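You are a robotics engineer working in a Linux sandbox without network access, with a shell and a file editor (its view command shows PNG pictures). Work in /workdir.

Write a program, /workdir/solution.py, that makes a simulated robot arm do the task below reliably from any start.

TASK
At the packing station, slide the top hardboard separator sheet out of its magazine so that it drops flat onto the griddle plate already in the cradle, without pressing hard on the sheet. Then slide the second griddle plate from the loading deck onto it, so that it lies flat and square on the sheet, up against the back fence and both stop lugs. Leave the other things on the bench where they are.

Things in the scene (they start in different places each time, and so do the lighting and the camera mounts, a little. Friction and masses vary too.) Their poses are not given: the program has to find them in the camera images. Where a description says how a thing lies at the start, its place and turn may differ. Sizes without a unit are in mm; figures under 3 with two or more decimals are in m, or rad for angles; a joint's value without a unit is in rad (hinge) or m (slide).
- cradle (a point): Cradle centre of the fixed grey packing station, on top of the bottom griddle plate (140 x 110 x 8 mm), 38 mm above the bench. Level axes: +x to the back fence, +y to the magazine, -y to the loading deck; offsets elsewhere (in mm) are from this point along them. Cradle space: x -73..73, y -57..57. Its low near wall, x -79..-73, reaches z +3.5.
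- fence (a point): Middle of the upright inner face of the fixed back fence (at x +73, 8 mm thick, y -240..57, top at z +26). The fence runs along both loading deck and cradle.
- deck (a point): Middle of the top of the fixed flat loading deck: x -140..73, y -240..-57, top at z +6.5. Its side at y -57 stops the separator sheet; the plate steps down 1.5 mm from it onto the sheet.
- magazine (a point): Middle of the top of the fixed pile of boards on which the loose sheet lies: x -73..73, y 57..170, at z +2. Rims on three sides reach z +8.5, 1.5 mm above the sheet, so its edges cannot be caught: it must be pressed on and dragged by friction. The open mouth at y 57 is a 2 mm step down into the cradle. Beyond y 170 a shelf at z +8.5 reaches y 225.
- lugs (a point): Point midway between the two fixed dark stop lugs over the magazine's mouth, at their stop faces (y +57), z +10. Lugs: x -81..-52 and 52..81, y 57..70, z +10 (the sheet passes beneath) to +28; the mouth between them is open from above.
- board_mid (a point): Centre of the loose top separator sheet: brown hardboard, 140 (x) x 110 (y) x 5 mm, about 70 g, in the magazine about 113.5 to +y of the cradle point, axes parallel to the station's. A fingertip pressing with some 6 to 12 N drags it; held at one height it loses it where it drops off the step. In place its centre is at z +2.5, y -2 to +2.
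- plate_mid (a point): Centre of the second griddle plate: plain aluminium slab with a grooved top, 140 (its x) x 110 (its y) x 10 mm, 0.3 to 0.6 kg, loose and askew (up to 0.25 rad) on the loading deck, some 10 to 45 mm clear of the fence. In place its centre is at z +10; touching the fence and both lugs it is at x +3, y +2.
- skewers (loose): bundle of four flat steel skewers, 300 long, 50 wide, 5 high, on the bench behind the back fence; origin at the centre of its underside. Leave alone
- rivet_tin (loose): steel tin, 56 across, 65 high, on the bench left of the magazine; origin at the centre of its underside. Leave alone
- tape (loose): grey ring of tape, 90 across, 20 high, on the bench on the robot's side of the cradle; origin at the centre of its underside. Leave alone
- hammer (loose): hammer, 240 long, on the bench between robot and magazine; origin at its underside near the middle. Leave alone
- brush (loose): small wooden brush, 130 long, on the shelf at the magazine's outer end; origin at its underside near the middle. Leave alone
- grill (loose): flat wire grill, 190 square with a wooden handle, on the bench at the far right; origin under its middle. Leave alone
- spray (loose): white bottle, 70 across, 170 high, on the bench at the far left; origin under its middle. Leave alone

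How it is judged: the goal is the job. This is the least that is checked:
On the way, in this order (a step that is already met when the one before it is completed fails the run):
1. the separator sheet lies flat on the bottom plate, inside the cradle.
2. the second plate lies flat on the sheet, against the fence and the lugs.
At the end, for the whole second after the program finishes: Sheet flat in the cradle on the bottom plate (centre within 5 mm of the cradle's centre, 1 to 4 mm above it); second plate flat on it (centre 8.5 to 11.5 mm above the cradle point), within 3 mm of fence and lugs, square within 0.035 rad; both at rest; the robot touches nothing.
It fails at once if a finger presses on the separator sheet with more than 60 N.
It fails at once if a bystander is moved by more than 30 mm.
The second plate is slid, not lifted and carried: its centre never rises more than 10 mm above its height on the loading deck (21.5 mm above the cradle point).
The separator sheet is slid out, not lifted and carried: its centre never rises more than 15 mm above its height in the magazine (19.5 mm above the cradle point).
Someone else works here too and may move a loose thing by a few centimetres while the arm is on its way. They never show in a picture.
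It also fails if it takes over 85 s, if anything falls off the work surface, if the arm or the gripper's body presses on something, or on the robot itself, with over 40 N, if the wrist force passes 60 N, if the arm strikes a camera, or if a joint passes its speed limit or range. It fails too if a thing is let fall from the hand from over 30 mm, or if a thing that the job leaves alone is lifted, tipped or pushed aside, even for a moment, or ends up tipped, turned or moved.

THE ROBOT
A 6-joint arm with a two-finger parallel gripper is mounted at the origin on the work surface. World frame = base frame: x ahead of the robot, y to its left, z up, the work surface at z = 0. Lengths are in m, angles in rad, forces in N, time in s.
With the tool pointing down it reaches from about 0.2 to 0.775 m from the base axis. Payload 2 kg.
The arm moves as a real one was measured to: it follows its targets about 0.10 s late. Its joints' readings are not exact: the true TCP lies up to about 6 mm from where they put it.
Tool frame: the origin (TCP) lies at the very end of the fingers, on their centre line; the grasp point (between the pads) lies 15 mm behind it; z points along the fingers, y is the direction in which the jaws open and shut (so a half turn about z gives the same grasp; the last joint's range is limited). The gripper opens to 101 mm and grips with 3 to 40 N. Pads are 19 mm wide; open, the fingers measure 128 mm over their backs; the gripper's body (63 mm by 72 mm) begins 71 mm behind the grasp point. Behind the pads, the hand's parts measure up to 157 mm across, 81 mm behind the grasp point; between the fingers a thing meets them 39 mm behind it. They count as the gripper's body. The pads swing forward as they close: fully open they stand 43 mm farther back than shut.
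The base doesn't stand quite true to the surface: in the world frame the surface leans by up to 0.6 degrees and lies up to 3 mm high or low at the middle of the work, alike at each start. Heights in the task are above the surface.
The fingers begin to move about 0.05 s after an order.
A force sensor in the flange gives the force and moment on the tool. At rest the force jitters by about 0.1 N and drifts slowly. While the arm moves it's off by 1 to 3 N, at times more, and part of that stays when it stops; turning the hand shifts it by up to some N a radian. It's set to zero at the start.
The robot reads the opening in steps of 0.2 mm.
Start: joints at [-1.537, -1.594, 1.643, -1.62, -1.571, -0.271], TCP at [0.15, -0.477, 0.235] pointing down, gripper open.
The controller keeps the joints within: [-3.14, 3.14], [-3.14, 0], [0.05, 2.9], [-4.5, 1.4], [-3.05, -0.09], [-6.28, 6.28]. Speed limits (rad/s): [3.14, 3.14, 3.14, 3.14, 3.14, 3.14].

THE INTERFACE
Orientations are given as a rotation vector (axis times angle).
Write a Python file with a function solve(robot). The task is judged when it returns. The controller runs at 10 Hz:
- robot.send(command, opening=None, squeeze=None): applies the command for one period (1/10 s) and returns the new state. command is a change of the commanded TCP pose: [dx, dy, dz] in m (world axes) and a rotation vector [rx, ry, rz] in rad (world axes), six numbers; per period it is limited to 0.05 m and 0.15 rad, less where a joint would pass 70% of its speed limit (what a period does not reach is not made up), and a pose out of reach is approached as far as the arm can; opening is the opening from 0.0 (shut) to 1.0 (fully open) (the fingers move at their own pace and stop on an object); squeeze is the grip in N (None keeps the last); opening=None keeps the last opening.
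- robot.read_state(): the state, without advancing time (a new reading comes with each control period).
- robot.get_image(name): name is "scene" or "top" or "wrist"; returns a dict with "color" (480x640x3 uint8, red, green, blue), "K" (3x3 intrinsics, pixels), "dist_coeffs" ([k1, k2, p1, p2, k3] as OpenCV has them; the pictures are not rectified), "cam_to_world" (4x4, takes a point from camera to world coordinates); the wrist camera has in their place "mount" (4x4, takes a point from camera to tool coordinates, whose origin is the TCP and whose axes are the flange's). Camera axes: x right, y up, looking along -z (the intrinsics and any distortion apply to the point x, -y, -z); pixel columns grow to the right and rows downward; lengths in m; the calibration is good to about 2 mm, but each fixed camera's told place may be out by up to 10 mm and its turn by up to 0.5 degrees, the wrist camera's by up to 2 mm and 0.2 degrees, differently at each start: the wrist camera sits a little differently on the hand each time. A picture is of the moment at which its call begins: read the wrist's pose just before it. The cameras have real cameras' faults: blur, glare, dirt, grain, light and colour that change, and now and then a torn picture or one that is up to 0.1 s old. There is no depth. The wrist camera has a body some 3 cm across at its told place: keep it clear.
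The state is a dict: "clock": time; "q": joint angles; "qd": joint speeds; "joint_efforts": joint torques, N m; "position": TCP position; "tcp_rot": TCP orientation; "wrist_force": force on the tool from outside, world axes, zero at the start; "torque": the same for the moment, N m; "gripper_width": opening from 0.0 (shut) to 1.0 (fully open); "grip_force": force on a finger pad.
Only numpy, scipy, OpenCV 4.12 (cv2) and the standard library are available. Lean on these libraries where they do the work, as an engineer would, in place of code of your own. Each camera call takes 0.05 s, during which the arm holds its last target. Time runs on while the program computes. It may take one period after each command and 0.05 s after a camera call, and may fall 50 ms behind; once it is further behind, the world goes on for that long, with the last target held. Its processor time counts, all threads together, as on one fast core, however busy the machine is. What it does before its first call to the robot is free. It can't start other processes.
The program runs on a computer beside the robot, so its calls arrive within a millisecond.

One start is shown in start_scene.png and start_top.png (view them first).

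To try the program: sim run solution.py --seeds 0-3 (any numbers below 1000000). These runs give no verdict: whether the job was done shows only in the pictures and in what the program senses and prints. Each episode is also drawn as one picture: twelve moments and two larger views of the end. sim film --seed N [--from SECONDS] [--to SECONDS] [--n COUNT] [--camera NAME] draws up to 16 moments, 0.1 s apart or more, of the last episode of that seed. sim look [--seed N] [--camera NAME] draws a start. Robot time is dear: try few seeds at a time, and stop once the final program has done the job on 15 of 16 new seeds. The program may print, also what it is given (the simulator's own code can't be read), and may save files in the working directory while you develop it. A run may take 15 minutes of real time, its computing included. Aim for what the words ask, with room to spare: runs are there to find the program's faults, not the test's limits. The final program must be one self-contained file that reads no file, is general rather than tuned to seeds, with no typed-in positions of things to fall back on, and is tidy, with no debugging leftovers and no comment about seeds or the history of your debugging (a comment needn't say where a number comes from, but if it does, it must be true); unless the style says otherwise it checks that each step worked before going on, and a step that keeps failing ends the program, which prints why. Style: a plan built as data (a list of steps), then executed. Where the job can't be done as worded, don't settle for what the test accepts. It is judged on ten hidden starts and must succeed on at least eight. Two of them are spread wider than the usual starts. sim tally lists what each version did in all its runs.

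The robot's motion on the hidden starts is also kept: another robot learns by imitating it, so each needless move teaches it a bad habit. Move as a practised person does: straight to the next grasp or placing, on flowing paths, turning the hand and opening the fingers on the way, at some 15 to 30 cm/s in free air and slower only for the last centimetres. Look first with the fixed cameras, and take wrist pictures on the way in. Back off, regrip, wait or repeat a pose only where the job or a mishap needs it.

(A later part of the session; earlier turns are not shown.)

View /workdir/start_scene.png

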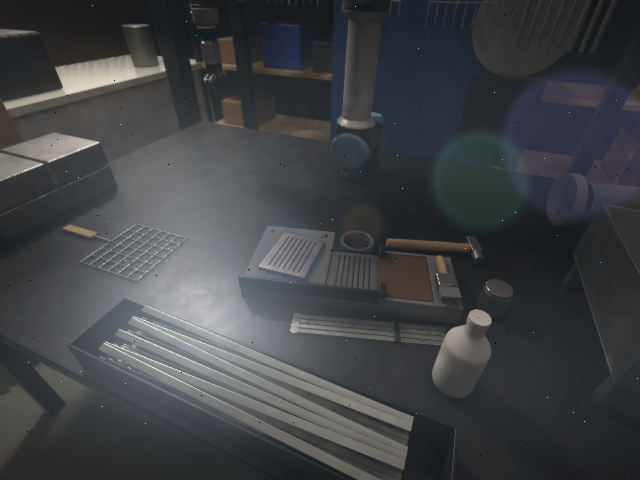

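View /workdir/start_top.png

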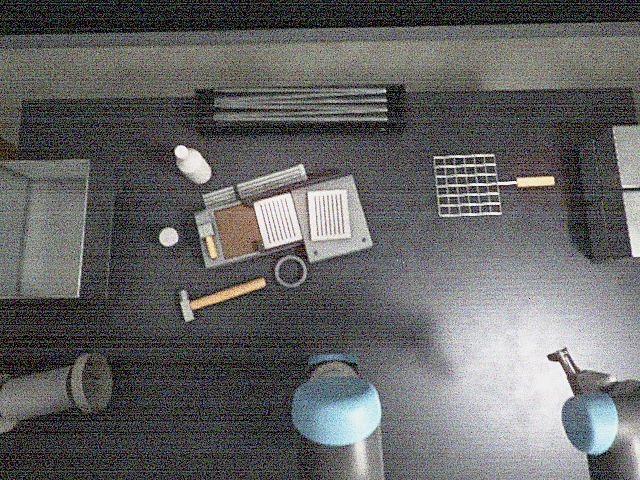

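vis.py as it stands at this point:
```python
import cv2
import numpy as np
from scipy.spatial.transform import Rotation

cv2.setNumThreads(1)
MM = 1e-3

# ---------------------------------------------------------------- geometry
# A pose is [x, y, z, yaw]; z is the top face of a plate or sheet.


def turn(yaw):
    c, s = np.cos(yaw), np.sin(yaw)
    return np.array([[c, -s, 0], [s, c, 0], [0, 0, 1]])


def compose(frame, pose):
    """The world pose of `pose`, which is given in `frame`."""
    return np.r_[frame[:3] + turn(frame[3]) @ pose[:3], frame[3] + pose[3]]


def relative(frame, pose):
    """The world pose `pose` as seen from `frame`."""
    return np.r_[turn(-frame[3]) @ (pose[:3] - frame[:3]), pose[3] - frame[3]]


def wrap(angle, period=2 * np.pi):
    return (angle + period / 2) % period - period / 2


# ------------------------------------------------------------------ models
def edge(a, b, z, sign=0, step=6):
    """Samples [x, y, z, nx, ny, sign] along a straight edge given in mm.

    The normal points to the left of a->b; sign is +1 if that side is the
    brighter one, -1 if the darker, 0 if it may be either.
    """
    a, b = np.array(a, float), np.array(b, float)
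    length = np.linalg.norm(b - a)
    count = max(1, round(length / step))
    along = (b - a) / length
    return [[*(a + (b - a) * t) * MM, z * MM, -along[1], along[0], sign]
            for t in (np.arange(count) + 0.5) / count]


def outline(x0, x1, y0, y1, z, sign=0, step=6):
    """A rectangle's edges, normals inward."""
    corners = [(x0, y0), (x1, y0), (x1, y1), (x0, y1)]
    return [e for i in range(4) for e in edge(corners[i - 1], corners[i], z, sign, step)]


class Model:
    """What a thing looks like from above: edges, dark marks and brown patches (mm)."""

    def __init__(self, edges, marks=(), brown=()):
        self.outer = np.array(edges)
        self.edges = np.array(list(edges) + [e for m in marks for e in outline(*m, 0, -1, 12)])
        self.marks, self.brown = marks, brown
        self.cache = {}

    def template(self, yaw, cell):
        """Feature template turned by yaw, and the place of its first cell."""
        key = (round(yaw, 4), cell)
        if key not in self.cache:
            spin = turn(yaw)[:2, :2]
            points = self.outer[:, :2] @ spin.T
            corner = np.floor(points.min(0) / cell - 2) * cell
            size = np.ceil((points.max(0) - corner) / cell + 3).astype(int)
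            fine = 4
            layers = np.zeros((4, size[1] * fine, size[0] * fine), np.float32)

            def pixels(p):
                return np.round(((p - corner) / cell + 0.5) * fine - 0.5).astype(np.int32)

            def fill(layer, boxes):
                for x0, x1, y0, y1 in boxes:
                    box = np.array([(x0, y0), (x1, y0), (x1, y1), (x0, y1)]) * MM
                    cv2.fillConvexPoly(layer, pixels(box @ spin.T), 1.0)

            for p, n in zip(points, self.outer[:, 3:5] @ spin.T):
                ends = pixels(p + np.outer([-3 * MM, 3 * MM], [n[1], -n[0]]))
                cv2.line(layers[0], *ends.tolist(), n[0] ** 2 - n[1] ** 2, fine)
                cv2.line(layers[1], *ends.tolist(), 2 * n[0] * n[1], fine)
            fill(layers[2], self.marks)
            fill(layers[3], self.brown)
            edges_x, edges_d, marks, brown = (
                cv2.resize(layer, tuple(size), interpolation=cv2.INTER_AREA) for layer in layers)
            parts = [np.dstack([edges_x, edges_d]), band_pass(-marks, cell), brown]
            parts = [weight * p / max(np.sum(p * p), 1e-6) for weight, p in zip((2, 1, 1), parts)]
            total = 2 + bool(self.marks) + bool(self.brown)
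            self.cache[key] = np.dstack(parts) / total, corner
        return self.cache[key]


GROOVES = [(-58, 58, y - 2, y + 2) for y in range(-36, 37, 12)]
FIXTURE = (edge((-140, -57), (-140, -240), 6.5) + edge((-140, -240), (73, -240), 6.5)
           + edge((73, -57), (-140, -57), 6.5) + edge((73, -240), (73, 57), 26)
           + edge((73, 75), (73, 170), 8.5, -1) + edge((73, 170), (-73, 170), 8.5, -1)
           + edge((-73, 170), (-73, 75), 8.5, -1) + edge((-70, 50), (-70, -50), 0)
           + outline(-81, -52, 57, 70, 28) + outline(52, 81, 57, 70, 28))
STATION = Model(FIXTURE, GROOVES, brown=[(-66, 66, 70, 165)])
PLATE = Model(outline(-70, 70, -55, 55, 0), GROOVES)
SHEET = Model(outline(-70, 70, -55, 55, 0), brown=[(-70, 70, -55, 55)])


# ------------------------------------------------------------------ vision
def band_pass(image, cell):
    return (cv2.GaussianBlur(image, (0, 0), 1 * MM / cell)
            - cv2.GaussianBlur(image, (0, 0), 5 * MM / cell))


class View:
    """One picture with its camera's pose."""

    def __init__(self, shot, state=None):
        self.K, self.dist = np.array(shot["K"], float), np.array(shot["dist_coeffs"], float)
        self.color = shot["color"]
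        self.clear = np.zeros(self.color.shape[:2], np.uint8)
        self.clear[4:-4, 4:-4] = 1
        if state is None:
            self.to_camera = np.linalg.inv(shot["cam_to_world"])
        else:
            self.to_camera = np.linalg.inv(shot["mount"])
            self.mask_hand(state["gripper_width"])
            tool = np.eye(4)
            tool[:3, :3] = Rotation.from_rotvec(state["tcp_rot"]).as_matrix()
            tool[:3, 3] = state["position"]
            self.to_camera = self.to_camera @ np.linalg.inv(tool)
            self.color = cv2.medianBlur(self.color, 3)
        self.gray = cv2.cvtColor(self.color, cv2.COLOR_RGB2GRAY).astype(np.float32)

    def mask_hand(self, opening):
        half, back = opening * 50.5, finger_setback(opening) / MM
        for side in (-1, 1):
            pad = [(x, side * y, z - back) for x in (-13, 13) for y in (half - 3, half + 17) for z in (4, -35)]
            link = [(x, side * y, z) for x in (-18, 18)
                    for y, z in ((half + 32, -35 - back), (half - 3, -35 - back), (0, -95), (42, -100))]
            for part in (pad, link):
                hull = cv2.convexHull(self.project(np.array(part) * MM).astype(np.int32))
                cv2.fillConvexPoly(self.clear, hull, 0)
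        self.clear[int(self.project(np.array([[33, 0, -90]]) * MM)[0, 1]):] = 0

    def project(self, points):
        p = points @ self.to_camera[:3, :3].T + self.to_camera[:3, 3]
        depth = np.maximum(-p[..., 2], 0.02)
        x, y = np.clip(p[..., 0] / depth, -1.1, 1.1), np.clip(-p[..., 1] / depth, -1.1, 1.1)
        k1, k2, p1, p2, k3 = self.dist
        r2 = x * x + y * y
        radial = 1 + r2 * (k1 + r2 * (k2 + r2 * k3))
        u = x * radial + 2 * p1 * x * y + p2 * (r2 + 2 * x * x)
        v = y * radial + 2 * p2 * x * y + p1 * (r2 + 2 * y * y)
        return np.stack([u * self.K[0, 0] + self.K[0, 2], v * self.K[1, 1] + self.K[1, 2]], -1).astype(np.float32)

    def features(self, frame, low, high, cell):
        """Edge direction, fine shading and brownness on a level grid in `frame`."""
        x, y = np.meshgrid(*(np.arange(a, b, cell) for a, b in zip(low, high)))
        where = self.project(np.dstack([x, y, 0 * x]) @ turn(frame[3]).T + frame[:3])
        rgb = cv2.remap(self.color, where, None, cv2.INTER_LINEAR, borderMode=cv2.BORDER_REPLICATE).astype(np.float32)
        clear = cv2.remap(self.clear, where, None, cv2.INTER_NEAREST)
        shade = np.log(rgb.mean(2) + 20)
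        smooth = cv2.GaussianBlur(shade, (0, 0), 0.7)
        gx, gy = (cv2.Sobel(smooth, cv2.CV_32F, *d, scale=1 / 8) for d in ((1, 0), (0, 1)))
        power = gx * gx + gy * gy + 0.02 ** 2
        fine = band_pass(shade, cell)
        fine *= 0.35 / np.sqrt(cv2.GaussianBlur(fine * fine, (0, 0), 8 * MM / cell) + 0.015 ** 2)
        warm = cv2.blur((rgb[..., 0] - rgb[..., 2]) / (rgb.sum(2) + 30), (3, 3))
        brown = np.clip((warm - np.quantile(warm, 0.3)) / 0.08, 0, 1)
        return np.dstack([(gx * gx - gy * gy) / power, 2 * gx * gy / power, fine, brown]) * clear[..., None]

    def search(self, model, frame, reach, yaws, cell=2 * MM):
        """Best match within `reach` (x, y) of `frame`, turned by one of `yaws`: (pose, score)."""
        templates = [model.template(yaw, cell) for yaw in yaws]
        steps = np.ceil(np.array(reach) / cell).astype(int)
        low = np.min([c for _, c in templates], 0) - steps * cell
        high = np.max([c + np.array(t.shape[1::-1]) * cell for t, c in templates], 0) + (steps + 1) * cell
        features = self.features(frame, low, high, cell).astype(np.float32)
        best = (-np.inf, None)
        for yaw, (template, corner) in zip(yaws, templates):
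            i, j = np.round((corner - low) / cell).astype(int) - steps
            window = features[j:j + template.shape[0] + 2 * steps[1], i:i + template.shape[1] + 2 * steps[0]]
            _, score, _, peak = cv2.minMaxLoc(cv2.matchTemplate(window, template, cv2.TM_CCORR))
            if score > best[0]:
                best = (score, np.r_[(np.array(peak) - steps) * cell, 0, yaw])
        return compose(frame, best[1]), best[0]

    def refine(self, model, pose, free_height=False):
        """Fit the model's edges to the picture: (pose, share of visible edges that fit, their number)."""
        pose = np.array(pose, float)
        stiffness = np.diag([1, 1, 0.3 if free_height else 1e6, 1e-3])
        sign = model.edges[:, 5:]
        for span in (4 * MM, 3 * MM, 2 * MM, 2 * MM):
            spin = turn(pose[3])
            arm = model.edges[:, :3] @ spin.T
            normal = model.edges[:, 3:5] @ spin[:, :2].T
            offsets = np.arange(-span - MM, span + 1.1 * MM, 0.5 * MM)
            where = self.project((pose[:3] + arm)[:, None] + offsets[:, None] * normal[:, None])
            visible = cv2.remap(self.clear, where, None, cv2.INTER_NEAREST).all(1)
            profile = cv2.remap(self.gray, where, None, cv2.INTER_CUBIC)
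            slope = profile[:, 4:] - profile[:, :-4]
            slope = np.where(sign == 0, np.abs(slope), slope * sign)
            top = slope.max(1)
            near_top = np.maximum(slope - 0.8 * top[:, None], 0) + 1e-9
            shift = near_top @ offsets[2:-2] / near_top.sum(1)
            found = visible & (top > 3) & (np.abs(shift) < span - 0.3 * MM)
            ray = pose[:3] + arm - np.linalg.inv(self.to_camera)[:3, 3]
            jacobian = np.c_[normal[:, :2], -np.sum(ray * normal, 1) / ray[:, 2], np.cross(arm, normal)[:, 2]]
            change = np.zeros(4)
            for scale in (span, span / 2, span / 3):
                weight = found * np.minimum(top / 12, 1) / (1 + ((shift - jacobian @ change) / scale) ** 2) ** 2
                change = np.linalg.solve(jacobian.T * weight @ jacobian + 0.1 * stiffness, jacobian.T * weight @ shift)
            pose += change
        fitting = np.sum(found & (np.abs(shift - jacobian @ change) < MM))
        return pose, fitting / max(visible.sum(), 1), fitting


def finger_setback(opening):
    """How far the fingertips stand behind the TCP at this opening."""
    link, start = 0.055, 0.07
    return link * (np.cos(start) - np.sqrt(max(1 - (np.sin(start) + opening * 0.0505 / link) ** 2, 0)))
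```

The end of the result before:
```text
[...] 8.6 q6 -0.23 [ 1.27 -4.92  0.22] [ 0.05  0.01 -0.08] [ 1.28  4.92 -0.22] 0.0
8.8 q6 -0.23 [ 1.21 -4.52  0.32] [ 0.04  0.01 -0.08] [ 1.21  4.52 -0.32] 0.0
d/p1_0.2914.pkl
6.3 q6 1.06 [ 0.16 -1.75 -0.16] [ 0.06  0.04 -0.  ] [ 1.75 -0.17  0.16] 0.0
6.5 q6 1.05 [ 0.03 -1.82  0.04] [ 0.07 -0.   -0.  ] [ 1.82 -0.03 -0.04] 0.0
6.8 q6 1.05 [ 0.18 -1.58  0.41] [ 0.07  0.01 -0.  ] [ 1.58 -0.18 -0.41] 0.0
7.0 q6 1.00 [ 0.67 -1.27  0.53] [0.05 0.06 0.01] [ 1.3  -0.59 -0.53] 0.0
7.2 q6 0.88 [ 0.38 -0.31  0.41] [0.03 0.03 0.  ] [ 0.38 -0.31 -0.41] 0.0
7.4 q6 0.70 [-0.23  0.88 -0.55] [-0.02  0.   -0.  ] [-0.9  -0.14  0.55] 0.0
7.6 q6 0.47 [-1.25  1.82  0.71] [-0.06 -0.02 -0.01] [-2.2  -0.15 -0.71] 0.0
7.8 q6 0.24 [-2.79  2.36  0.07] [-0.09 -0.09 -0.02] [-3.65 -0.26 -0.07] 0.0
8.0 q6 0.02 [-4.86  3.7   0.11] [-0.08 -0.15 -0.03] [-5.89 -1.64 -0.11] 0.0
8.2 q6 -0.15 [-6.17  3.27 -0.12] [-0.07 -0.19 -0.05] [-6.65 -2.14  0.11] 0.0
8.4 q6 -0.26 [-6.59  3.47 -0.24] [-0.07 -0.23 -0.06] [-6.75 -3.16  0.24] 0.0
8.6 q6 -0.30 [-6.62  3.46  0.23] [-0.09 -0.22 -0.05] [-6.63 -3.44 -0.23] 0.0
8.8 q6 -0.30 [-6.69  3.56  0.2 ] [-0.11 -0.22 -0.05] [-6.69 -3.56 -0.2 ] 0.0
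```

```bash
cd /workdir; cat > solution.py <<'E'
"""Pack a separator sheet and a second griddle plate into the cradle.

Both are moved by friction, with the fingertips pressed on their tops: the sheet
with shut fingers, the plate with spread fingers, which also turn it. The fixed
cameras give the first fix, the wrist camera refines it on the way in, and the
stops are found by feel. PLAN, at the end, lists the steps.

A pose is [x, y, z, yaw] in m and rad; the z of a plate or sheet is its top face.
"""
from collections import deque, namedtuple

import cv2
import numpy as np
from scipy.spatial.transform import Rotation

cv2.setNumThreads(1)
MM = 1e-3
DT = 0.1

# The station, in its own frame
FENCE_X = 73 * MM
PLATE_HALF = np.array([70, 55]) * MM
SHEET_HALF_Y = 55 * MM
SHEET_TOP = 7 * MM                                  # in the magazine
SHEET_STOP_Y = -2 * MM                              # its centre, against the deck
DECK = np.array([-33.5, -148.5, 16.5, 0]) * MM      # middle of the deck, at the plate's top
SEAT = np.array([3, 2, 15, 0]) * MM                 # the plate against fence and lugs
SQUARE_BY_Y = -40 * MM                              # the plate is lined up before it passes this

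# Where the fixed cameras search: the bench within reach ahead of the robot
BENCH = np.array([0.53, 0, 38 * MM, 0])
BENCH_REACH = (0.22, 0.3)

# Motion and touch
AIR_SPEED, AIR_ACCEL, AIR_TURN_RATE = 0.28, 0.8, 1.35
SLIDE_SPEED, SLIDE_ACCEL = 0.08, 0.25
SLIDE_TURN_RATE, SLIDE_TURN_ACCEL = 0.9, 2.5
CREEP = 0.012
SHEET_PRESS, PLATE_PRESS = 9.5, 16.0
PLATE_OPENING = 0.8
STIFFNESS = 9 / MM                                  # of the arm against a hard surface
YIELD = 0.4 / STIFFNESS / DT                        # speed per N of force error
SENSOR_TO_TCP = 0.276
FORCE_LIMIT = 40.0
TRIES = 3


class StepFailed(Exception):
    """A step went wrong; the message says how."""


# ---------------------------------------------------------------- geometry
def turn(yaw):
    c, s = np.cos(yaw), np.sin(yaw)
    return np.array([[c, -s, 0], [s, c, 0], [0, 0, 1]])


def compose(frame, pose):
    """The pose given in `frame`, in the frame's parent."""
    return np.r_[frame[:3] + turn(frame[3]) @ pose[:3], frame[3] + pose[3]]


def relative(frame, pose):
    """The pose as seen from `frame`."""
    return np.r_[turn(-frame[3]) @ (pose[:3] - frame[:3]), pose[3] - frame[3]]


def wrap(angle, period=2 * np.pi):
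    return (angle + period / 2) % period - period / 2


def limited(vector, size):
    return vector * min(1.0, size / max(np.linalg.norm(vector), 1e-12))


def finger_setback(opening):
    """How far the swinging fingertips stand behind the TCP at this opening."""
    link, shut_angle = 55 * MM, 0.06
    sine = min(np.sin(shut_angle) + opening * 50.5 * MM / link, 1.0)
    return link * (np.cos(shut_angle) - np.sqrt(1 - sine ** 2))


def plate_reach_x(yaw):
    """How far a plate turned by `yaw` reaches towards the fence from its centre."""
    return PLATE_HALF @ np.abs([np.cos(yaw), np.sin(yaw)])


# ------------------------------------------------------------------ models
def edge(a, b, z, sign=0, step=6):
    """Samples [x, y, z, nx, ny, sign] along a straight edge given in mm.

    The normal points to the left of a->b; sign is +1 if that side is the
    brighter one, -1 if the darker, 0 if it may be either.
    """
    a, b = np.array(a, float), np.array(b, float)
    length = np.linalg.norm(b - a)
    count = max(1, round(length / step))
    along = (b - a) / length
    return [[*(a + (b - a) * t) * MM, z * MM, -along[1], along[0], sign]
            for t in (np.arange(count) + 0.5) / count]


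def outline(x0, x1, y0, y1, z, sign=0, step=6):
    """A rectangle's edges, normals inward."""
    corners = [(x0, y0), (x1, y0), (x1, y1), (x0, y1)]
    return [e for i in range(4) for e in edge(corners[i - 1], corners[i], z, sign, step)]


def band_pass(image, cell):
    return cv2.GaussianBlur(image, (0, 0), MM / cell) - cv2.GaussianBlur(image, (0, 0), 5 * MM / cell)


class Model:
    """A thing's look from above: edges, and rectangles (mm) that are dark or brown."""

    def __init__(self, edges, dark, brown=()):
        self.outer = np.array(edges)
        self.edges = np.array(edges + [e for box in dark for e in outline(*box, 0, -1, 12)])
        self.dark, self.brown = dark, brown
        self.templates = {}

    def template(self, yaw, cell):
        """The counterpart of View.features for this yaw, and the place of its first cell."""
        key = (round(yaw, 4), cell)
        if key not in self.templates:
            self.templates[key] = self.draw(yaw, cell)
        return self.templates[key]

    def draw(self, yaw, cell, fine=4):
        spin = turn(yaw)[:2, :2]
        points = self.outer[:, :2] @ spin.T
        corner = np.floor(points.min(0) / cell - 2) * cell
        size = np.ceil((points.max(0) - corner) / cell + 3).astype(int)
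        layers = np.zeros((4, size[1] * fine, size[0] * fine), np.float32)

        def pixels(p):
            return np.round(((p - corner) / cell + 0.5) * fine - 0.5).astype(np.int32)

        for p, (nx, ny) in zip(points, self.outer[:, 3:5] @ spin.T):
            ends = pixels(p + np.outer([-3 * MM, 3 * MM], [ny, -nx])).tolist()
            cv2.line(layers[0], *ends, nx * nx - ny * ny, fine)
            cv2.line(layers[1], *ends, 2 * nx * ny, fine)
        for layer, boxes in ((layers[2], self.dark), (layers[3], self.brown)):
            for x0, x1, y0, y1 in boxes:
                box = np.array([(x0, y0), (x1, y0), (x1, y1), (x0, y1)]) * MM
                cv2.fillConvexPoly(layer, pixels(box @ spin.T), 1.0)
        straight, diagonal, dark, brown = (
            cv2.resize(layer, tuple(size), interpolation=cv2.INTER_AREA) for layer in layers)
        parts = (np.dstack([straight, diagonal]), band_pass(-dark, cell), brown)
        weights = (2, 1, 1 if self.brown else 0)
        scaled = [w * p / max(np.sum(p * p), 1e-6) for w, p in zip(weights, parts)]
        return np.dstack(scaled) / sum(weights), corner


GROOVES = [(-58, 58, y - 2, y + 2) for y in range(-36, 37, 12)]
PLATE = Model(outline(-70, 70, -55, 55, 0), GROOVES)
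STATION = Model(
    edge((-140, -57), (-140, -240), 6.5) + edge((-140, -240), (73, -240), 6.5)        # deck
    + edge((73, -57), (-140, -57), 6.5)
    + edge((73, -240), (73, 57), 26)                                                   # fence
    + edge((73, 75), (73, 170), 8.5, -1) + edge((73, 170), (-73, 170), 8.5, -1)        # rims
    + edge((-73, 170), (-73, 75), 8.5, -1)
    + edge((-70, 50), (-70, -50), 0)                                                   # bottom plate
    + outline(-81, -52, 57, 70, 28) + outline(52, 81, 57, 70, 28),                     # lugs
    GROOVES, brown=[(-66, 66, 70, 165)])

COARSE_CELL, FINE_CELL = 4 * MM, 2 * MM
STATION_YAWS = np.arange(-16, 17) * 0.05
NEAR_YAWS = np.arange(-1, 2) * 0.02
PLATE_YAWS = np.arange(-20, 20) * np.pi / 40


# ------------------------------------------------------------------ vision
class View:
    """One picture with its camera's pose; `state` is given for the wrist camera."""

    def __init__(self, shot, state=None):
        self.K, self.distortion = np.array(shot["K"]), np.array(shot["dist_coeffs"])
        self.color = shot["color"]
        self.clear = np.zeros(self.color.shape[:2], np.uint8)
        self.clear[4:-4, 4:-4] = 1
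        if state is None:
            self.to_camera = np.linalg.inv(shot["cam_to_world"])
        else:
            self.to_camera = np.linalg.inv(shot["mount"])
            self.mask_hand(state["gripper_width"])
            tool = np.eye(4)
            tool[:3, :3] = Rotation.from_rotvec(state["tcp_rot"]).as_matrix()
            tool[:3, 3] = state["position"]
            self.to_camera = self.to_camera @ np.linalg.inv(tool)
            self.color = cv2.medianBlur(self.color, 3)
        self.gray = cv2.cvtColor(self.color, cv2.COLOR_RGB2GRAY).astype(np.float32)

    def mask_hand(self, opening):
        """Strike out what the hand hides (to_camera starts from the tool frame here)."""
        half, back = opening * 50.5, finger_setback(opening) / MM
        for side in (-1, 1):
            pad = [(x, side * y, z - back)
                   for x in (-12, 12) for y in (half - 3, half + 17) for z in (3, -35)]
            link = [(x, side * y, z) for x in (-17, 17)
                    for y, z in ((half + 32, -38 - back), (half - 3, -38 - back), (0, -95), (42, -100))]
            for part in (pad, link):
                hull = cv2.convexHull(self.project(np.array(part) * MM).astype(np.int32))
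                cv2.fillConvexPoly(self.clear, hull, 0)
        body_row = self.project(np.array([20, 0, -98]) * MM)[1]
        self.clear[int(body_row):] = 0

    def project(self, points):
        p = points @ self.to_camera[:3, :3].T + self.to_camera[:3, 3]
        depth = np.maximum(-p[..., 2], 0.02)
        x, y = np.clip(p[..., 0] / depth, -1.1, 1.1), np.clip(-p[..., 1] / depth, -1.1, 1.1)
        k1, k2, p1, p2, k3 = self.distortion
        r2 = x * x + y * y
        radial = 1 + r2 * (k1 + r2 * (k2 + r2 * k3))
        u = x * radial + 2 * p1 * x * y + p2 * (r2 + 2 * x * x)
        v = y * radial + 2 * p2 * x * y + p1 * (r2 + 2 * y * y)
        return np.stack([u * self.K[0, 0] + self.K[0, 2], v * self.K[1, 1] + self.K[1, 2]], -1).astype(np.float32)

    def rectify(self, frame, low, high, cell):
        """Brightness, warmth of colour and visibility on a level grid in `frame` (rows are y)."""
        x, y = np.meshgrid(*(np.arange(a, b, cell) for a, b in zip(low, high)))
        where = self.project(np.dstack([x, y, 0 * x]) @ turn(frame[3]).T + frame[:3])
        rgb = cv2.remap(self.color, where, None, cv2.INTER_LINEAR, borderMode=cv2.BORDER_REPLICATE)
        red, green, blue = cv2.split(rgb.astype(np.float32))
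        total = red + green + blue
        return total / 3, (red - blue) / (total + 30), cv2.remap(self.clear, where, None, cv2.INTER_NEAREST)

    def features(self, frame, low, high, cell):
        """Edge direction (two layers), fine shading and brownness, all insensitive to the light."""
        brightness, warmth, clear = self.rectify(frame, low, high, cell)
        shade = np.log(brightness + 20)
        smooth = cv2.GaussianBlur(shade, (0, 0), 0.7)
        gx, gy = (cv2.Sobel(smooth, cv2.CV_32F, *axis, scale=1 / 8) for axis in ((1, 0), (0, 1)))
        power = gx * gx + gy * gy + 0.02 ** 2
        fine = band_pass(shade, cell)
        fine *= 0.35 / np.sqrt(cv2.GaussianBlur(fine * fine, (0, 0), 8 * MM / cell) + 0.015 ** 2)
        warmth = cv2.blur(warmth, (3, 3))
        brown = np.clip((warmth - np.quantile(warmth, 0.3)) / 0.08, 0, 1)
        layers = np.dstack([(gx * gx - gy * gy) / power, 2 * gx * gy / power, fine, brown])
        return (layers * clear[..., None]).astype(np.float32)

    def search(self, model, frame, reach, yaws, cell=FINE_CELL):
        """The best match within `reach` (x, y) of `frame`, turned by one of `yaws`: (pose, score)."""
        templates = [model.template(yaw, cell) for yaw in yaws]
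        steps = np.ceil(np.array(reach) / cell).astype(int)
        low = np.min([corner for _, corner in templates], 0) - steps * cell
        high = np.max([corner + np.array(t.shape[1::-1]) * cell for t, corner in templates], 0)
        features = self.features(frame, low, high + (steps + 1) * cell, cell)
        matches = []
        for yaw, (template, corner) in zip(yaws, templates):
            i, j = np.round((corner - low) / cell).astype(int) - steps
            rows, columns = template.shape[:2] + 2 * steps[::-1]
            scores = cv2.matchTemplate(features[j:j + rows, i:i + columns], template, cv2.TM_CCORR)
            _, score, _, peak = cv2.minMaxLoc(scores)
            matches.append((compose(frame, np.r_[(peak - steps) * cell, 0, yaw]), score))
        return max(matches, key=lambda match: match[1])

    def refine(self, model, pose, free_height=False):
        """Fit the model's edges to the picture: (pose, how many edge samples agree with it)."""
        damping = np.diag([0.1, 0.1, 0.05 if free_height else 1e6, 1e-4])
        camera = np.linalg.inv(self.to_camera)[:3, 3]
        sign = model.edges[:, 5:]
        for span in (4 * MM, 3 * MM, 2 * MM, 2 * MM):
            spin = turn(pose[3])
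            arm = model.edges[:, :3] @ spin.T
            normal = model.edges[:, 3:5] @ spin[:, :2].T
            offsets = np.arange(-span - MM, span + 1.1 * MM, 0.5 * MM)
            where = self.project((pose[:3] + arm)[:, None] + offsets[:, None] * normal[:, None])
            visible = cv2.remap(self.clear, where, None, cv2.INTER_NEAREST).all(1)
            profile = cv2.remap(self.gray, where, None, cv2.INTER_CUBIC)
            slope = profile[:, 4:] - profile[:, :-4]
            slope = np.where(sign == 0, np.abs(slope), slope * sign)
            steepest = slope.max(1)
            peak = np.maximum(slope - 0.8 * steepest[:, None], 0) + 1e-9
            shift = peak @ offsets[2:-2] / peak.sum(1)
            found = visible & (steepest > 3) & (np.abs(shift) < span - 0.3 * MM)
            ray = pose[:3] + arm - camera
            jacobian = np.c_[normal[:, :2], -np.sum(ray * normal, 1) / ray[:, 2], np.cross(arm, normal)[:, 2]]
            change = np.zeros(4)
            for scale in (span, span / 2, span / 3):
                misfit = (shift - jacobian @ change) / scale
                weighted = jacobian.T * found * np.clip(steepest / 12, 0, 1) / (1 + misfit ** 2) ** 2
                change = np.linalg.solve(weighted @ jacobian + damping, weighted @ shift)
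            pose = pose + change
        return pose, int(np.sum(found & (np.abs(shift - jacobian @ change) < MM)))

    def find_plate(self, guess, reach, yaws):
        """The plate's pose near `guess`, or None."""
        pose, score = self.search(PLATE, guess, (reach, reach), yaws)
        pose, support = self.refine(PLATE, pose)
        return pose if score > 0.42 and support > 70 else None

    def find_sheet(self, station):
        """The sheet's centre along the station's y, or None.

        The pile under it is brown too, so only the leading edge tells where it is.
        """
        first, band = -80 * MM, 14
        frame = compose(station, np.array([0, 0, SHEET_TOP - MM, 0]))
        _, warmth, clear = self.rectify(frame, (-48 * MM, first), (48 * MM, 85 * MM), MM)
        seen = clear.sum(1)
        profile = np.where(seen > 20, np.sum(warmth * clear, 1) / np.maximum(seen, 1), np.nan)
        rise = np.nan_to_num(np.correlate(profile, np.repeat([-1, 1], band) / band))
        row = np.argmax(rise)
        if rise[row] < 0.02 or not rise[max(row - 3, 0):row + 4].all():
            return None
        return first + (row + band - 0.5) * MM + SHEET_HALF_Y


# -------------------------------------------------------------------- hand
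class Hand:
    """The commanded pose of the hand, pointing down, and what it feels.

    In the hand's own level frame the jaws open along x and the camera is on the -y side.
    """

    def __init__(self, robot):
        self.robot = robot
        self.state = robot.read_state()
        self.rotation = Rotation.from_rotvec(self.state["tcp_rot"])
        camera_side = self.rotation.apply([1, 0, 0])
        self.pose = np.r_[self.state["position"], np.arctan2(camera_side[0], -camera_side[1])]
        self.tilt = np.zeros(3)
        self.free_readings = deque([self.reading()], maxlen=4)
        self.zeros = [(self.pose[3], self.reading())]

    def move(self, pose, opening=None):
        rotation = Rotation.from_rotvec(self.tilt) * Rotation.from_euler("xz", [np.pi, pose[3] - np.pi / 2])
        command = np.r_[pose[:3] - self.pose[:3], (rotation * self.rotation.inv()).as_rotvec()]
        self.state = self.robot.send(command, opening=opening, squeeze=40.0)
        self.pose, self.rotation = np.array(pose), rotation

    def look(self):
        self.state = self.robot.read_state()
        return View(self.robot.get_image("wrist"), self.state)

    def actual_pose(self):
        lag = (Rotation.from_rotvec(self.state["tcp_rot"]) * self.rotation.inv()).as_rotvec()
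        return np.r_[self.state["position"], self.pose[3] + lag[2]]

    def reading(self):
        """Force and moment (rows) in the hand's level frame, with the sensor's offset still in."""
        return np.array([self.state["wrist_force"], self.state["torque"]]) @ turn(self.pose[3])

    def wrench(self):
        """Force and moment from outside. The offset changes as the hand turns, so it is
        interpolated between the last zero and the last one taken at a clearly different yaw."""
        yaw, zero = self.zeros[-1]
        for other_yaw, other_zero in reversed(self.zeros):
            if abs(other_yaw - yaw) > 0.6:
                zero = zero + (other_zero - zero) * np.clip((self.pose[3] - yaw) / (other_yaw - yaw), -0.3, 1.3)
                break
        return self.reading() - zero

    def load(self):
        """The force with which the fingertips press down; the pads give the quieter reading."""
        return max(2 * self.state["grip_force"], self.wrench()[0, 2] - 3)

    def touches(self):
        rise = self.reading()[0, 2] - np.mean(self.free_readings, 0)[0, 2]
        if self.state["grip_force"] > 0.3 or rise > 6:
            return True
        self.free_readings.append(self.reading())
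        return False

    def glide(self, goal, rise, drop, opening=None, watch=None, end_speed=CREEP):
        """Fly an arc to goal(), leaving upward by `rise` and coming down by `drop`.

        watch(distance to go) may take a picture and move the goal; the last stretch is
        not flown until it returns True.
        """
        start, target = self.pose, goal()
        s = np.linspace(0, 1, 200)[:, None]
        blend = np.hstack([(1 - s) ** 3, 3 * s * (1 - s) ** 2, 3 * s * s * (1 - s), s ** 3])
        turned = np.clip(s[:, 0] / 0.9, 0, 1)
        turned = turned * turned * (3 - 2 * turned)
        progress, speed, waited, ready = 0.0, 0.0, 0.0, watch is None
        while True:
            pending = goal() - target
            target = target + np.r_[limited(0.6 * pending[:3], 8 * MM), np.clip(0.6 * pending[3], -0.04, 0.04)]
            lead = [0, 0, rise] if rise else np.r_[target[:2] - start[:2], 0] / 3
            points = blend @ [start[:3], start[:3] + lead, target[:3] + [0, 0, drop], target[:3]]
            path = np.c_[points, start[3] + (target[3] - start[3]) * turned]
            moves = np.diff(path, axis=0)
            stretch = np.maximum(np.linalg.norm(moves[:, :3], axis=1), np.abs(moves[:, 3]) * AIR_SPEED / AIR_TURN_RATE)
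            length = np.r_[0, np.cumsum(stretch)]
            done = np.interp(progress, s[:, 0], length)
            left = length[-1] - done
            settled = ready and np.linalg.norm(pending[:2]) < 4 * MM and abs(pending[3]) < 0.06
            allowed = end_speed + 3.3 * left if settled else 4 * max(left - 15 * MM, 0)
            speed = min(AIR_SPEED, speed + AIR_ACCEL * DT, allowed)
            progress = np.interp(done + speed * DT, length, s[:, 0])
            self.move([np.interp(progress, s[:, 0], axis) for axis in path.T], opening if done > 5 * MM else None)
            if done > 15 * MM and self.touches():
                if settled and left < 15 * MM:
                    return
                raise StepFailed("the hand met something on its way")
            if progress >= 1:
                return
            if watch:
                ready = watch(left - speed * DT)
            waited += DT * (speed < CREEP / 2)
            if waited > 2.0:
                raise StepFailed("the wrist camera gave no steady fix")

    def touch_down(self, force):
        """Creep down until the fingertips press; returns the TCP's height there."""
        lowest = self.pose[2] - 18 * MM
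        while not self.touches():
            if self.pose[2] < lowest:
                raise StepFailed("the fingertips found no surface")
            self.move(self.pose - [0, 0, CREEP * DT, 0])
        self.zeros.append((self.pose[3], np.mean(self.free_readings, 0)))
        height = self.state["position"][2]
        self.move(np.r_[self.pose[:2], height - 0.8 * force / STIFFNESS, self.pose[3]])
        for _ in range(8):
            self.slide(np.zeros(2), force)
            if self.load() > 0.75 * force and abs(self.imbalance()) < 0.6:
                break
        return height

    def imbalance(self):
        """From -1 to 1: how much more of the load the spread finger on the -x side bears."""
        opening = self.state["gripper_width"]
        if opening < 0.3:
            return 0.0
        force, moment = self.wrench()
        about_tips = moment[1] + (SENSOR_TO_TCP - finger_setback(opening)) * force[0]
        return np.clip(about_tips / (max(self.load(), 5.0) * (opening * 50.5 + 4) * MM), -1, 1)

    def slide(self, velocity, force, turn_rate=0.0):
        """One period at a level velocity, pressing with `force` and rolling so both fingers bear."""
        if np.linalg.norm(self.wrench()[0]) > FORCE_LIMIT:
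            raise StepFailed("the force on the hand grew too large")
        self.tilt = limited(self.tilt + turn(self.pose[3])[:, 1] * 0.0012 * self.imbalance(), 0.03)
        climb = np.clip(YIELD * (self.load() - force), -6 * MM, 15 * MM)
        self.move(self.pose + np.r_[velocity, climb, turn_rate] * DT)

    def lift(self, height):
        top = self.pose + [0, 0, height, 0]
        self.glide(lambda: top, height / 3, -height / 3, end_speed=0.04)


# --------------------------------------------------------------------- job
class Job:
    """What is known of the scene, and the moves and checks that the plan is made of."""

    def __init__(self, robot):
        self.robot = robot
        self.hand = Hand(robot)
        self.station = None         # in the world
        self.station_fixes = []     # by the wrist camera
        self.height_error = 0.0     # of the station as seen, found by touch
        self.sheet_y = None         # in the station's frame
        self.plate = None           # in the station's frame
        self.last_look = -np.inf

    def look(self, interval):
        """A wrist picture, if the last one is at least `interval` old."""
        if self.hand.state["clock"] - self.last_look < interval:
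            return None
        self.last_look = self.hand.state["clock"]
        return self.hand.look()

    def force(self):
        """The force on the hand along the station's axes."""
        return turn(self.hand.pose[3] - self.station[3]) @ self.hand.wrench()[0]

    def slide(self, velocity, force, turn_rate=0.0):
        self.hand.slide(turn(self.station[3])[:2, :2] @ velocity, force, turn_rate)

    # -- first look
    def survey(self):
        for camera in ("top", "top", "scene"):
            view = View(self.robot.get_image(camera))
            station, _ = view.search(STATION, BENCH, BENCH_REACH, STATION_YAWS, COARSE_CELL)
            station, score = view.search(STATION, station, (8 * MM, 8 * MM), NEAR_YAWS)
            station, _ = view.refine(STATION, station)
            plate = view.find_plate(compose(station, DECK), 65 * MM, PLATE_YAWS)
            sheet_y = view.find_sheet(station)
            if score > 0.55 and plate is not None and sheet_y is not None:
                self.station, self.plate, self.sheet_y = station, relative(station, plate), sheet_y
                return
        raise StepFailed("the fixed cameras do not show the station with its sheet and plate")

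    # -- the sheet
    def watch_station(self, left):
        view = self.look(0.2) if 6 * MM < left < 0.33 else None
        if view:
            if self.height_error == 0.0:
                self.fix_station(view)
            sheet_y = view.find_sheet(self.station) if left < 0.12 else None
            if sheet_y is not None and abs(sheet_y - self.sheet_y) > 2 * MM:
                self.sheet_y = sheet_y
        return len(self.station_fixes) >= 2

    def fix_station(self, view):
        pose, score = view.search(STATION, self.station, (30 * MM, 30 * MM), [0.0])
        pose, support = view.refine(STATION, pose, free_height=True)
        if score > 0.25 and support > 70:
            self.station_fixes.append(pose)
            self.station = np.median(self.station_fixes[-3:], 0)

    def reach_sheet(self):
        def goal():
            return compose(self.station, np.array([0, self.sheet_y, SHEET_TOP + self.height_error + 5 * MM, 0]))

        low = self.hand.pose[2] - goal()[2] < 0.1
        self.hand.glide(goal, 0.05 if low else 0.0, 0.05 if low else 0.16, 0.0, self.watch_station)

    def press_sheet(self):
        height = self.hand.touch_down(SHEET_PRESS)
        self.height_error = height - self.station[2] - SHEET_TOP

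    def drag_sheet(self):
        """Drag the sheet off the step until it is felt to stop against the deck."""
        to_go, speed, friction = self.sheet_y - SHEET_STOP_Y, 0.0, [0.35 * SHEET_PRESS]
        while to_go > -12 * MM:
            sideways, resistance, _ = self.force()
            if to_go > 8 * MM:
                friction.append(resistance)
            elif resistance > np.median(friction) + 3:
                return
            speed = min(SLIDE_SPEED, speed + SLIDE_ACCEL * DT, CREEP + 3 * max(to_go - 4 * MM, 0))
            give = YIELD * (sideways - np.clip(sideways, -3, 3))
            self.slide([give, -speed], SHEET_PRESS)
            to_go -= speed * DT

    def check_sheet(self):
        for _ in range(3):
            sheet_y = self.hand.look().find_sheet(self.station)
            if sheet_y is not None:
                self.sheet_y = sheet_y
                if sheet_y < SHEET_STOP_Y + 3.5 * MM:
                    return
        raise StepFailed(f"the sheet was last seen {(self.sheet_y - SHEET_STOP_Y) / MM:.0f} mm short of the deck")

    # -- the plate
    def spot_plate(self, view, reach, yaws):
        """Update the plate's pose from a wrist picture; False if it does not show."""
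        pose = view.find_plate(compose(self.station, self.plate), reach, yaws)
        if pose is not None:
            self.plate = relative(self.station, pose)
        return pose is not None

    def reach_plate(self):
        sightings = []

        def goal():
            height = self.height_error + 4 * MM - finger_setback(PLATE_OPENING)
            return compose(self.station, self.plate + [0, 0, height, 0])

        def watch(left):
            view = self.look(0.2) if 6 * MM < left < 0.15 else None
            if view:
                lost = len(sightings) >= 2 and not any(sightings[-2:])
                sightings.append(self.spot_plate(view, *((70 * MM, PLATE_YAWS) if lost else (50 * MM, PLATE_YAWS[16:25]))))
            return any(sightings[-2:]) and abs(self.hand.state["gripper_width"] - PLATE_OPENING) < 0.05

        self.plate[3] = wrap(self.plate[3], np.pi)
        self.hand.glide(goal, 0.06, 0.07, PLATE_OPENING, watch)

    def press_plate(self):
        self.hand.touch_down(PLATE_PRESS)

    def track_plate(self, hold, interval):
        """The plate's pose under the hand, renewed from a picture when one is due."""
        view = self.look(interval)
        if not view:
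            return hold
        hand = self.hand.actual_pose()
        guess = compose(hand, hold)
        guess[2] = self.station[2] + self.plate[2]
        pose = view.find_plate(guess, 10 * MM, PLATE_YAWS[19:22])
        return hold if pose is None else relative(hand, pose)

    def slide_plate(self):
        """Turn the plate square, bring it to the fence and run it along the fence to the lugs."""
        hand = self.hand
        hold = self.track_plate(relative(hand.actual_pose(), compose(self.station, self.plate)), 0.0)
        velocity, turn_rate, friction = np.zeros(2), 0.0, [0.35 * PLATE_PRESS]
        lined_up = at_lugs = False
        deadline = hand.state["clock"] + 12
        while hand.state["clock"] < deadline:
            x, y, _, yaw = relative(self.station, compose(hand.pose, hold))
            self.plate = np.array([x, y, DECK[2] if y < -30 * MM else SEAT[2], yaw])
            from_fence, from_lugs, _ = -self.force()
            to_go = SEAT[1] - y
            wish = np.array([0, min(SLIDE_SPEED, CREEP + 3 * max(to_go - 4 * MM, 0))])
            if velocity[1] > 2 * CREEP and abs(yaw) < 0.05:
                friction.append(from_lugs)
            if lined_up:
                at_lugs |= to_go < -5 * MM or (to_go < 3 * MM and from_lugs > np.median(friction) + 4)
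                overrun = x > SEAT[0] + 4 * MM
                if at_lugs and (overrun or from_fence > np.median(friction) + 1):
                    return
                lean = np.median(friction) + 4 if at_lugs else 3.5
                velocity = np.array([np.clip(YIELD * (lean - from_fence) * 2, -6 * MM, 0 if overrun else 7 * MM),
                                     0 if at_lugs else min(wish[1], velocity[1] + SLIDE_ACCEL * DT)])
                turn_rate = -3 * yaw
            else:
                wish[0], wanted_rate, time_needed = self.line_up(x, yaw)
                lined_up = time_needed == 0
                if not lined_up:
                    wish[1] = np.clip((SQUARE_BY_Y - y) / time_needed, 0, wish[1])
                velocity = velocity + limited(wish - velocity, SLIDE_ACCEL * DT)
                turn_rate += np.clip(wanted_rate - turn_rate, -SLIDE_TURN_ACCEL * DT, SLIDE_TURN_ACCEL * DT)
            self.slide(velocity, PLATE_PRESS, turn_rate)
            if to_go > 15 * MM:
                hold = self.track_plate(hold, 0.4)
            if np.linalg.norm(hold[:2]) > 22 * MM:
                raise StepFailed("the plate slipped from under the fingers")
        raise StepFailed("the plate did not reach the lugs in time")

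    @staticmethod
    def line_up(x, yaw):
        """Speed towards the fence and turn rate that square the plate without its corner
        striking the fence, and roughly how long that will take."""
        widest_yaw = np.arctan2(PLATE_HALF[1], PLATE_HALF[0])
        clearance = 1.5 * MM + 8 * MM * min(abs(yaw) / 0.4, 1)
        off = FENCE_X - plate_reach_x(min(abs(yaw), widest_yaw)) - clearance - x
        rate = min(SLIDE_TURN_RATE, 4 * abs(yaw))
        if abs(yaw) > widest_yaw:
            rate *= np.clip((FENCE_X - x - plate_reach_x(yaw) - 3 * MM) / (12 * MM), 0, 1)
        time_needed = max(abs(yaw) - 0.02, 0) / 0.6 + max(abs(SEAT[0] - x) - 3.5 * MM, 0) / 0.035
        return np.clip(4 * off, -0.05, 0.05), -np.sign(yaw) * rate, time_needed

    def let_go(self):
        self.hand.lift(0.05)

    def check_plate(self):
        seen = []
        for _ in range(5):
            if self.spot_plate(self.hand.look(), 20 * MM, PLATE_YAWS[19:22]):
                seen.append(self.plate)
            if len(seen) == 3:
                break
        if not seen:
            raise StepFailed("the plate does not show in the cradle")
        self.plate = np.median(seen, 0)
        fence_gap, lug_gap = (SEAT - self.plate)[:2]
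        if max(fence_gap, lug_gap) > 2.5 * MM or abs(self.plate[3]) > 0.025:
            raise StepFailed(f"the plate is {fence_gap / MM:.1f} mm from the fence, {lug_gap / MM:.1f} mm "
                             f"from the lugs and {self.plate[3]:.3f} rad askew")


Step = namedtuple("Step", "name actions")

PLAN = [
    Step("find the station, the sheet and the plate",
         [Job.survey]),
    Step("slide the sheet into the cradle",
         [Job.reach_sheet, Job.press_sheet, Job.drag_sheet, Job.check_sheet]),
    Step("slide the plate onto the sheet, against fence and lugs",
         [Job.reach_plate, Job.press_plate, Job.slide_plate, Job.let_go, Job.check_plate]),
]


def prepare_templates():
    for model, yaws, cell in ((STATION, STATION_YAWS, COARSE_CELL), (STATION, NEAR_YAWS, FINE_CELL),
                              (PLATE, PLATE_YAWS, FINE_CELL)):
        for yaw in yaws:
            model.template(yaw, cell)


def attempt(job, step):
    """Run a step, again if it fails; True once it has worked."""
    for number in range(1, TRIES + 1):
        try:
            for action in step.actions:
                action(job)
            return True
        except StepFailed as failure:
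            print(f"Could not {step.name} (try {number} of {TRIES}): {failure}.")
            if job.hand.load() > 2:
                job.hand.lift(12 * MM)
    return False


def solve(robot):
    prepare_templates()
    job = Job(robot)
    for step in PLAN:
        if not attempt(job, step):
            print("Stopping: that step keeps failing.")
            return
    print("Done: the sheet and the plate are in the cradle.")
E
cat > devtail.py <<'E'


# ---- development wrapper
import pickle, os
_solve=solve
class Rec:
    def __init__(s,r): s.r=r;s.log=[];s.shots=[];s.tag='';s.job=None
    def read_state(s): return s.r.read_state()
    def send(s,c,opening=None,squeeze=None):
        st=s.r.send(c,opening=opening,squeeze=squeeze);j=s.job;h=j.hand;old=h.state;h.state=st
        s.log.append(dict(tag=s.tag,c=c,s=st,st=j.station.copy(),pl=j.plate.copy(),tilt=h.tilt.copy(),imb=h.imbalance(),F=j.force(),load=h.load(),pose=h.pose.copy()));h.state=old
        return st
    def get_image(s,n):
        st=s.r.read_state();im=s.r.get_image(n);j=s.job
        s.shots.append(dict(tag=s.tag,n=n,s=st,im=im,st=None if j.station is None else j.station.copy(),pl=None if j.plate is None else j.plate.copy()));return im
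def solve(robot):
    np.set_printoptions(precision=1,suppress=True,linewidth=170)
    r=Rec(robot);msgs=[]
    def wrapf(f):
        def g(job):
            r.job=job;r.tag=f.__name__;n=len(r.log)
            HOOK(job,f.__name__)
            try: f(job)
            finally:
                L=r.log[n:];t=robot.read_state()['clock']
                m='%-12s t=%.1f'%(f.__name__,t)
                if f.__name__ in('survey','reach_sheet') and job.station is not None: m+=' st %s sheet %.1f fixes %d'%(job.station*1e3,job.sheet_y*1e3,len(job.station_fixes))
                if f.__name__=='press_sheet': m+=' herr %.1f'%(job.height_error*1e3)
                if f.__name__=='check_sheet': m+=' sheet %.1f'%(job.sheet_y*1e3)
                if f.__name__ in('survey','reach_plate','slide_plate','check_plate') and job.plate is not None: m+=' pl %s'%(job.plate*1e3)
                if f.__name__[:4] in('pres','drag','slid') and L: m+=' n %d load %.1f..%.1f endF %s tilt %s'%(len(L),min(l['load'] for l in L),max(l['load'] for l in L),L[-1]['F'],L[-1]['tilt'][:2]*1e3)
                print(m)
        return g
    for st in PLAN: st.actions[:]=[wrapf(f) for f in st.actions]
    try: _solve(r)
    finally: pickle.dump(dict(log=r.log,shots=r.shots,st=r.job.station,pl=r.job.plate),open('d/r_%.4f.pkl'%r.shots[0]['im']['cam_to_world'][0][3],'wb'));print('file %.4f'%r.shots[0]['im']['cam_to_world'][0][3])
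def HOOK(job,name): pass
E
cat > t3.py <<'E'
import pickle,glob,time
from solution import *
np.set_printoptions(precision=1,suppress=True,linewidth=160)
prepare_templates()
for f in sorted(glob.glob('d/p0_*')):
    d=pickle.load(open(f,'rb'))
    for n in('top','scene'):
        t=time.process_time();view=View(d[n][0])
        st,s0=view.search(STATION,BENCH,BENCH_REACH,STATION_YAWS,COARSE_CELL);t1=time.process_time()
        st,sc=view.search(STATION,st,(.008,.008),NEAR_YAWS);st,k=view.refine(STATION,st)
        pl=view.find_plate(compose(st,DECK),.065,PLATE_YAWS)
        print(n,st*1e3,'%.2f %.2f'%(s0,sc),k,pl is not None and relative(st,pl)*1e3,view.find_sheet(st),'%.2f %.2f'%(t1-t,time.process_time()-t1))
for f in sorted(glob.glob('d/p1_*'))+glob.glob('d/p2_*'):
    d=pickle.load(open(f,'rb'));view=View(d['top']);st=view.refine(STATION,view.search(STATION,BENCH,BENCH_REACH,STATION_YAWS,COARSE_CELL)[0])[0]
    s,i=d['shots'][4 if 'p1' in f else 0];v=View(i,s);st=v.refine(STATION,v.search(STATION,st,(.03,.03),[0.])[0],True)[0]
    print([View(i,s).find_sheet(st) for s,i in d['shots']])
E
python3 t3.py
```

```text
top [613.5 -29.1  38.   39.2] 0.98 0.98 275 [  -33.7  -149.7    16.5 -1369.4] 0.11350000000000002 0.57 0.41
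scene [605.9 -20.   38.   43.6] 0.89 0.82 221 [  -22.2  -148.3    16.5 -1376. ] 0.11350000000000002 0.56 0.40
top [ 604.   -37.7   38.  -206.2] 0.97 0.98 238 [ -38.  -134.3   16.5  161.1] 0.11250000000000002 0.55 0.41
scene [ 581.9  -40.6   38.  -200.6] 0.85 0.83 155 [ -25.6 -120.5   16.5  158.3] 0.1255 0.56 0.40
top [ 606.8  -42.6   38.  -247.5] 0.97 1.02 285 [ -49.9 -142.3   16.5 -228.4] 0.11250000000000002 0.55 0.40
scene [ 584.3  -57.2   38.  -242.2] 0.78 0.74 201 [ -37.3 -119.7   16.5 -214.7] 0.1255 0.56 0.41
top [585.   18.6  38.  226.7] 0.95 1.00 300 [ -29.8 -136.2   16.5 -113.6] 0.11250000000000002 0.49 0.26
scene [593.4   6.8  38.  226.1] 0.86 0.86 174 [ -16.3 -135.2   16.5 -108.1] 0.11350000000000002 0.35 0.26
top [ 585.4   -9.8   38.  -220.4] 0.97 1.01 251 [ -40.4 -134.7   16.5  245.8] 0.11150000000000002 0.36 0.26
scene [ 575.   -28.2   38.  -205.6] 0.64 0.63 173 [ -32.7 -126.7   16.5  243.5] 0.1255 0.36 0.26
top [ 528.6    7.7   38.  -115.6] 0.99 0.98 264 [ -28.  -143.3   16.5 1507.1] 0.11350000000000002 0.35 0.28
scene [ 508.8    2.2   38.  -101. ] 0.75 0.72 227 [   1.7 -136.    16.5 1497.8] 0.11450000000000002 0.35 0.26
[None, None, None, np.float64(-0.0005000000000000004), None, np.float64(0.11250000000000002), np.float64(0.11350000000000002), np.float64(0.11350000000000002), None, np.float64(0.11050000000000001)]
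[None, None, None, None, None, np.float64(0.11350000000000002), np.float64(0.11150000000000002), np.float64(0.11050000000000001), None, np.float64(0.11150000000000002)]
[np.float64(0.11650000000000002), np.float64(-0.0025000000000000022), np.float64(-0.0005000000000000004), None, np.float64(-0.011500000000000003), np.float64(-0.0015000000000000013), None]
```

```bash
cd /workdir; python3 - <<'E'
s=open('solution.py').read()
s=s.replace('''    def find_sheet(self, station):
        """The sheet's centre along the station's y, or None.
''','''    def find_sheet(self, station, lowest=-10 * MM):
        """The sheet's centre along the station's y, from `lowest` on, or None.
''').replace("first, band = -80 * MM, 14","band = 14\n        first = lowest - SHEET_HALF_Y - band * MM")
s=s.replace("view.find_sheet(self.station) if left","view.find_sheet(self.station, max(self.sheet_y - 60 * MM, -10 * MM)) if left").replace("rise[row] < 0.02","rise[row] < 0.03")
open('solution.py','w').write(s)
E
cat > run.sh <<'E'
cat solution.py devtail.py $2 > dev.py; sim run dev.py --seeds $1
E
cat > plot.py <<'E'
import pickle,sys,numpy as np
from solution import *
np.set_printoptions(precision=1,suppress=True,linewidth=190)
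d=pickle.load(open('d/r_%s.pkl'%sys.argv[1],'rb'));prev=None
for l in d['log']:
    s=l['s'];v=0 if prev is None else np.linalg.norm(s['position']-prev['position'])/(s['clock']-prev['clock']);prev=s
    if len(sys.argv)>2 and not any(a in l['tag'] for a in sys.argv[2:]):continue
    print('%-11s %.2f'%(l['tag'],s['clock']),relative(d['st'],l['pose'])*1e3,'v%3.0f'%(v*1e3),'F',l['F'],'N %.1f imb %+.2f'%(l['load'],l['imb']),l['tilt'][:2]*1e3,l['pl'][[0,1,3]]*1e3,'%.2f'%s['gripper_width'])
E
sh run.sh 0,3
```

```text
seed 0: ran (14.71 s, 0.21 s of it while the program computed)
  peaks (forces smoothed over 0.04 s; joint_speed as a share of its limit): {'wrist_N': 26.04, 'joint_speed': 0.29}
  printed:
    survey       t=0.3 st [ 606.7  -42.6   38.  -247.5] sheet 112.5 fixes 0 pl [ -49.7 -142.4   16.5 -228. ]
    reach_sheet  t=4.2 st [ 607.9  -37.9   39.4 -244.2] sheet 110.0 fixes 8
    press_sheet  t=4.8 herr 1.4 n 6 load 0.0..10.9 endF [-1.8 -0.2  8.4] tilt [0. 0.]
    drag_sheet   t=7.5 n 27 load 0.0..10.2 endF [-0.3 10.4  9.3] tilt [0. 0.]
    check_sheet  t=7.5 sheet -2.5
    reach_plate  t=9.1 pl [ -46.8 -143.    16.5 -219. ]
    press_plate  t=9.6 n 5 load 0.0..14.1 endF [-3.3  1.2 14.1] tilt [-0.3 -0.6]
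    slide_plate  t=12.8 pl [ 4.2  4.3 15.   0. ] n 29 load 0.0..20.2 endF [-10.3 -13.6  20.3] tilt [-0.4  0.2]
    let_go       t=13.3
    check_plate  t=13.4 pl [ 4.1  1.2 15.   9.9]
    Done: the sheet and the plate are in the cradle.
    file 0.2914
seed 3: ran (16.67 s, 0.27 s of it while the program computed)
  peaks (forces smoothed over 0.04 s; joint_speed as a share of its limit): {'wrist_N': 21.74, 'joint_speed': 0.36}
  printed:
    survey       t=0.3 st [613.4 -29.1  38.   39.1] sheet 113.5 fixes 0 pl [  -33.6  -149.7    16.5 -1368.6]
    reach_sheet  t=4.2 st [617.4 -21.1  40.8  33.2] sheet 110.0 fixes 8
    press_sheet  t=4.9 herr 0.1 n 7 load 0.0..10.4 endF [-2.2  0.4  8.7] tilt [0. 0.]
    drag_sheet   t=7.6 n 27 load 0.7..12.1 endF [-1.2 11.1 11.6] tilt [0. 0.]
    check_sheet  t=7.7 sheet -2.5
    reach_plate  t=9.7 pl [  -32.   -152.     16.5 -1366.4]
    press_plate  t=10.6 n 9 load 0.0..17.0 endF [-2.7  1.8 15.8] tilt [-3.8 -0.9]
    slide_plate  t=14.7 pl [ 3.   5.8 15.  -0. ] n 38 load 8.5..17.1 endF [ -5.5 -15.   14.3] tilt [-1.  0.]
    let_go       t=15.2
    check_plate  t=15.4 pl [ 3.6  1.7 15.   5.2]
    Done: the sheet and the plate are in the cradle.
    file 0.3161
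seed 0 drawn, picture: /workdir/pics/film_13_0.png
seed 3 drawn, picture: /workdir/pics/film_13_3.png
2 run
```

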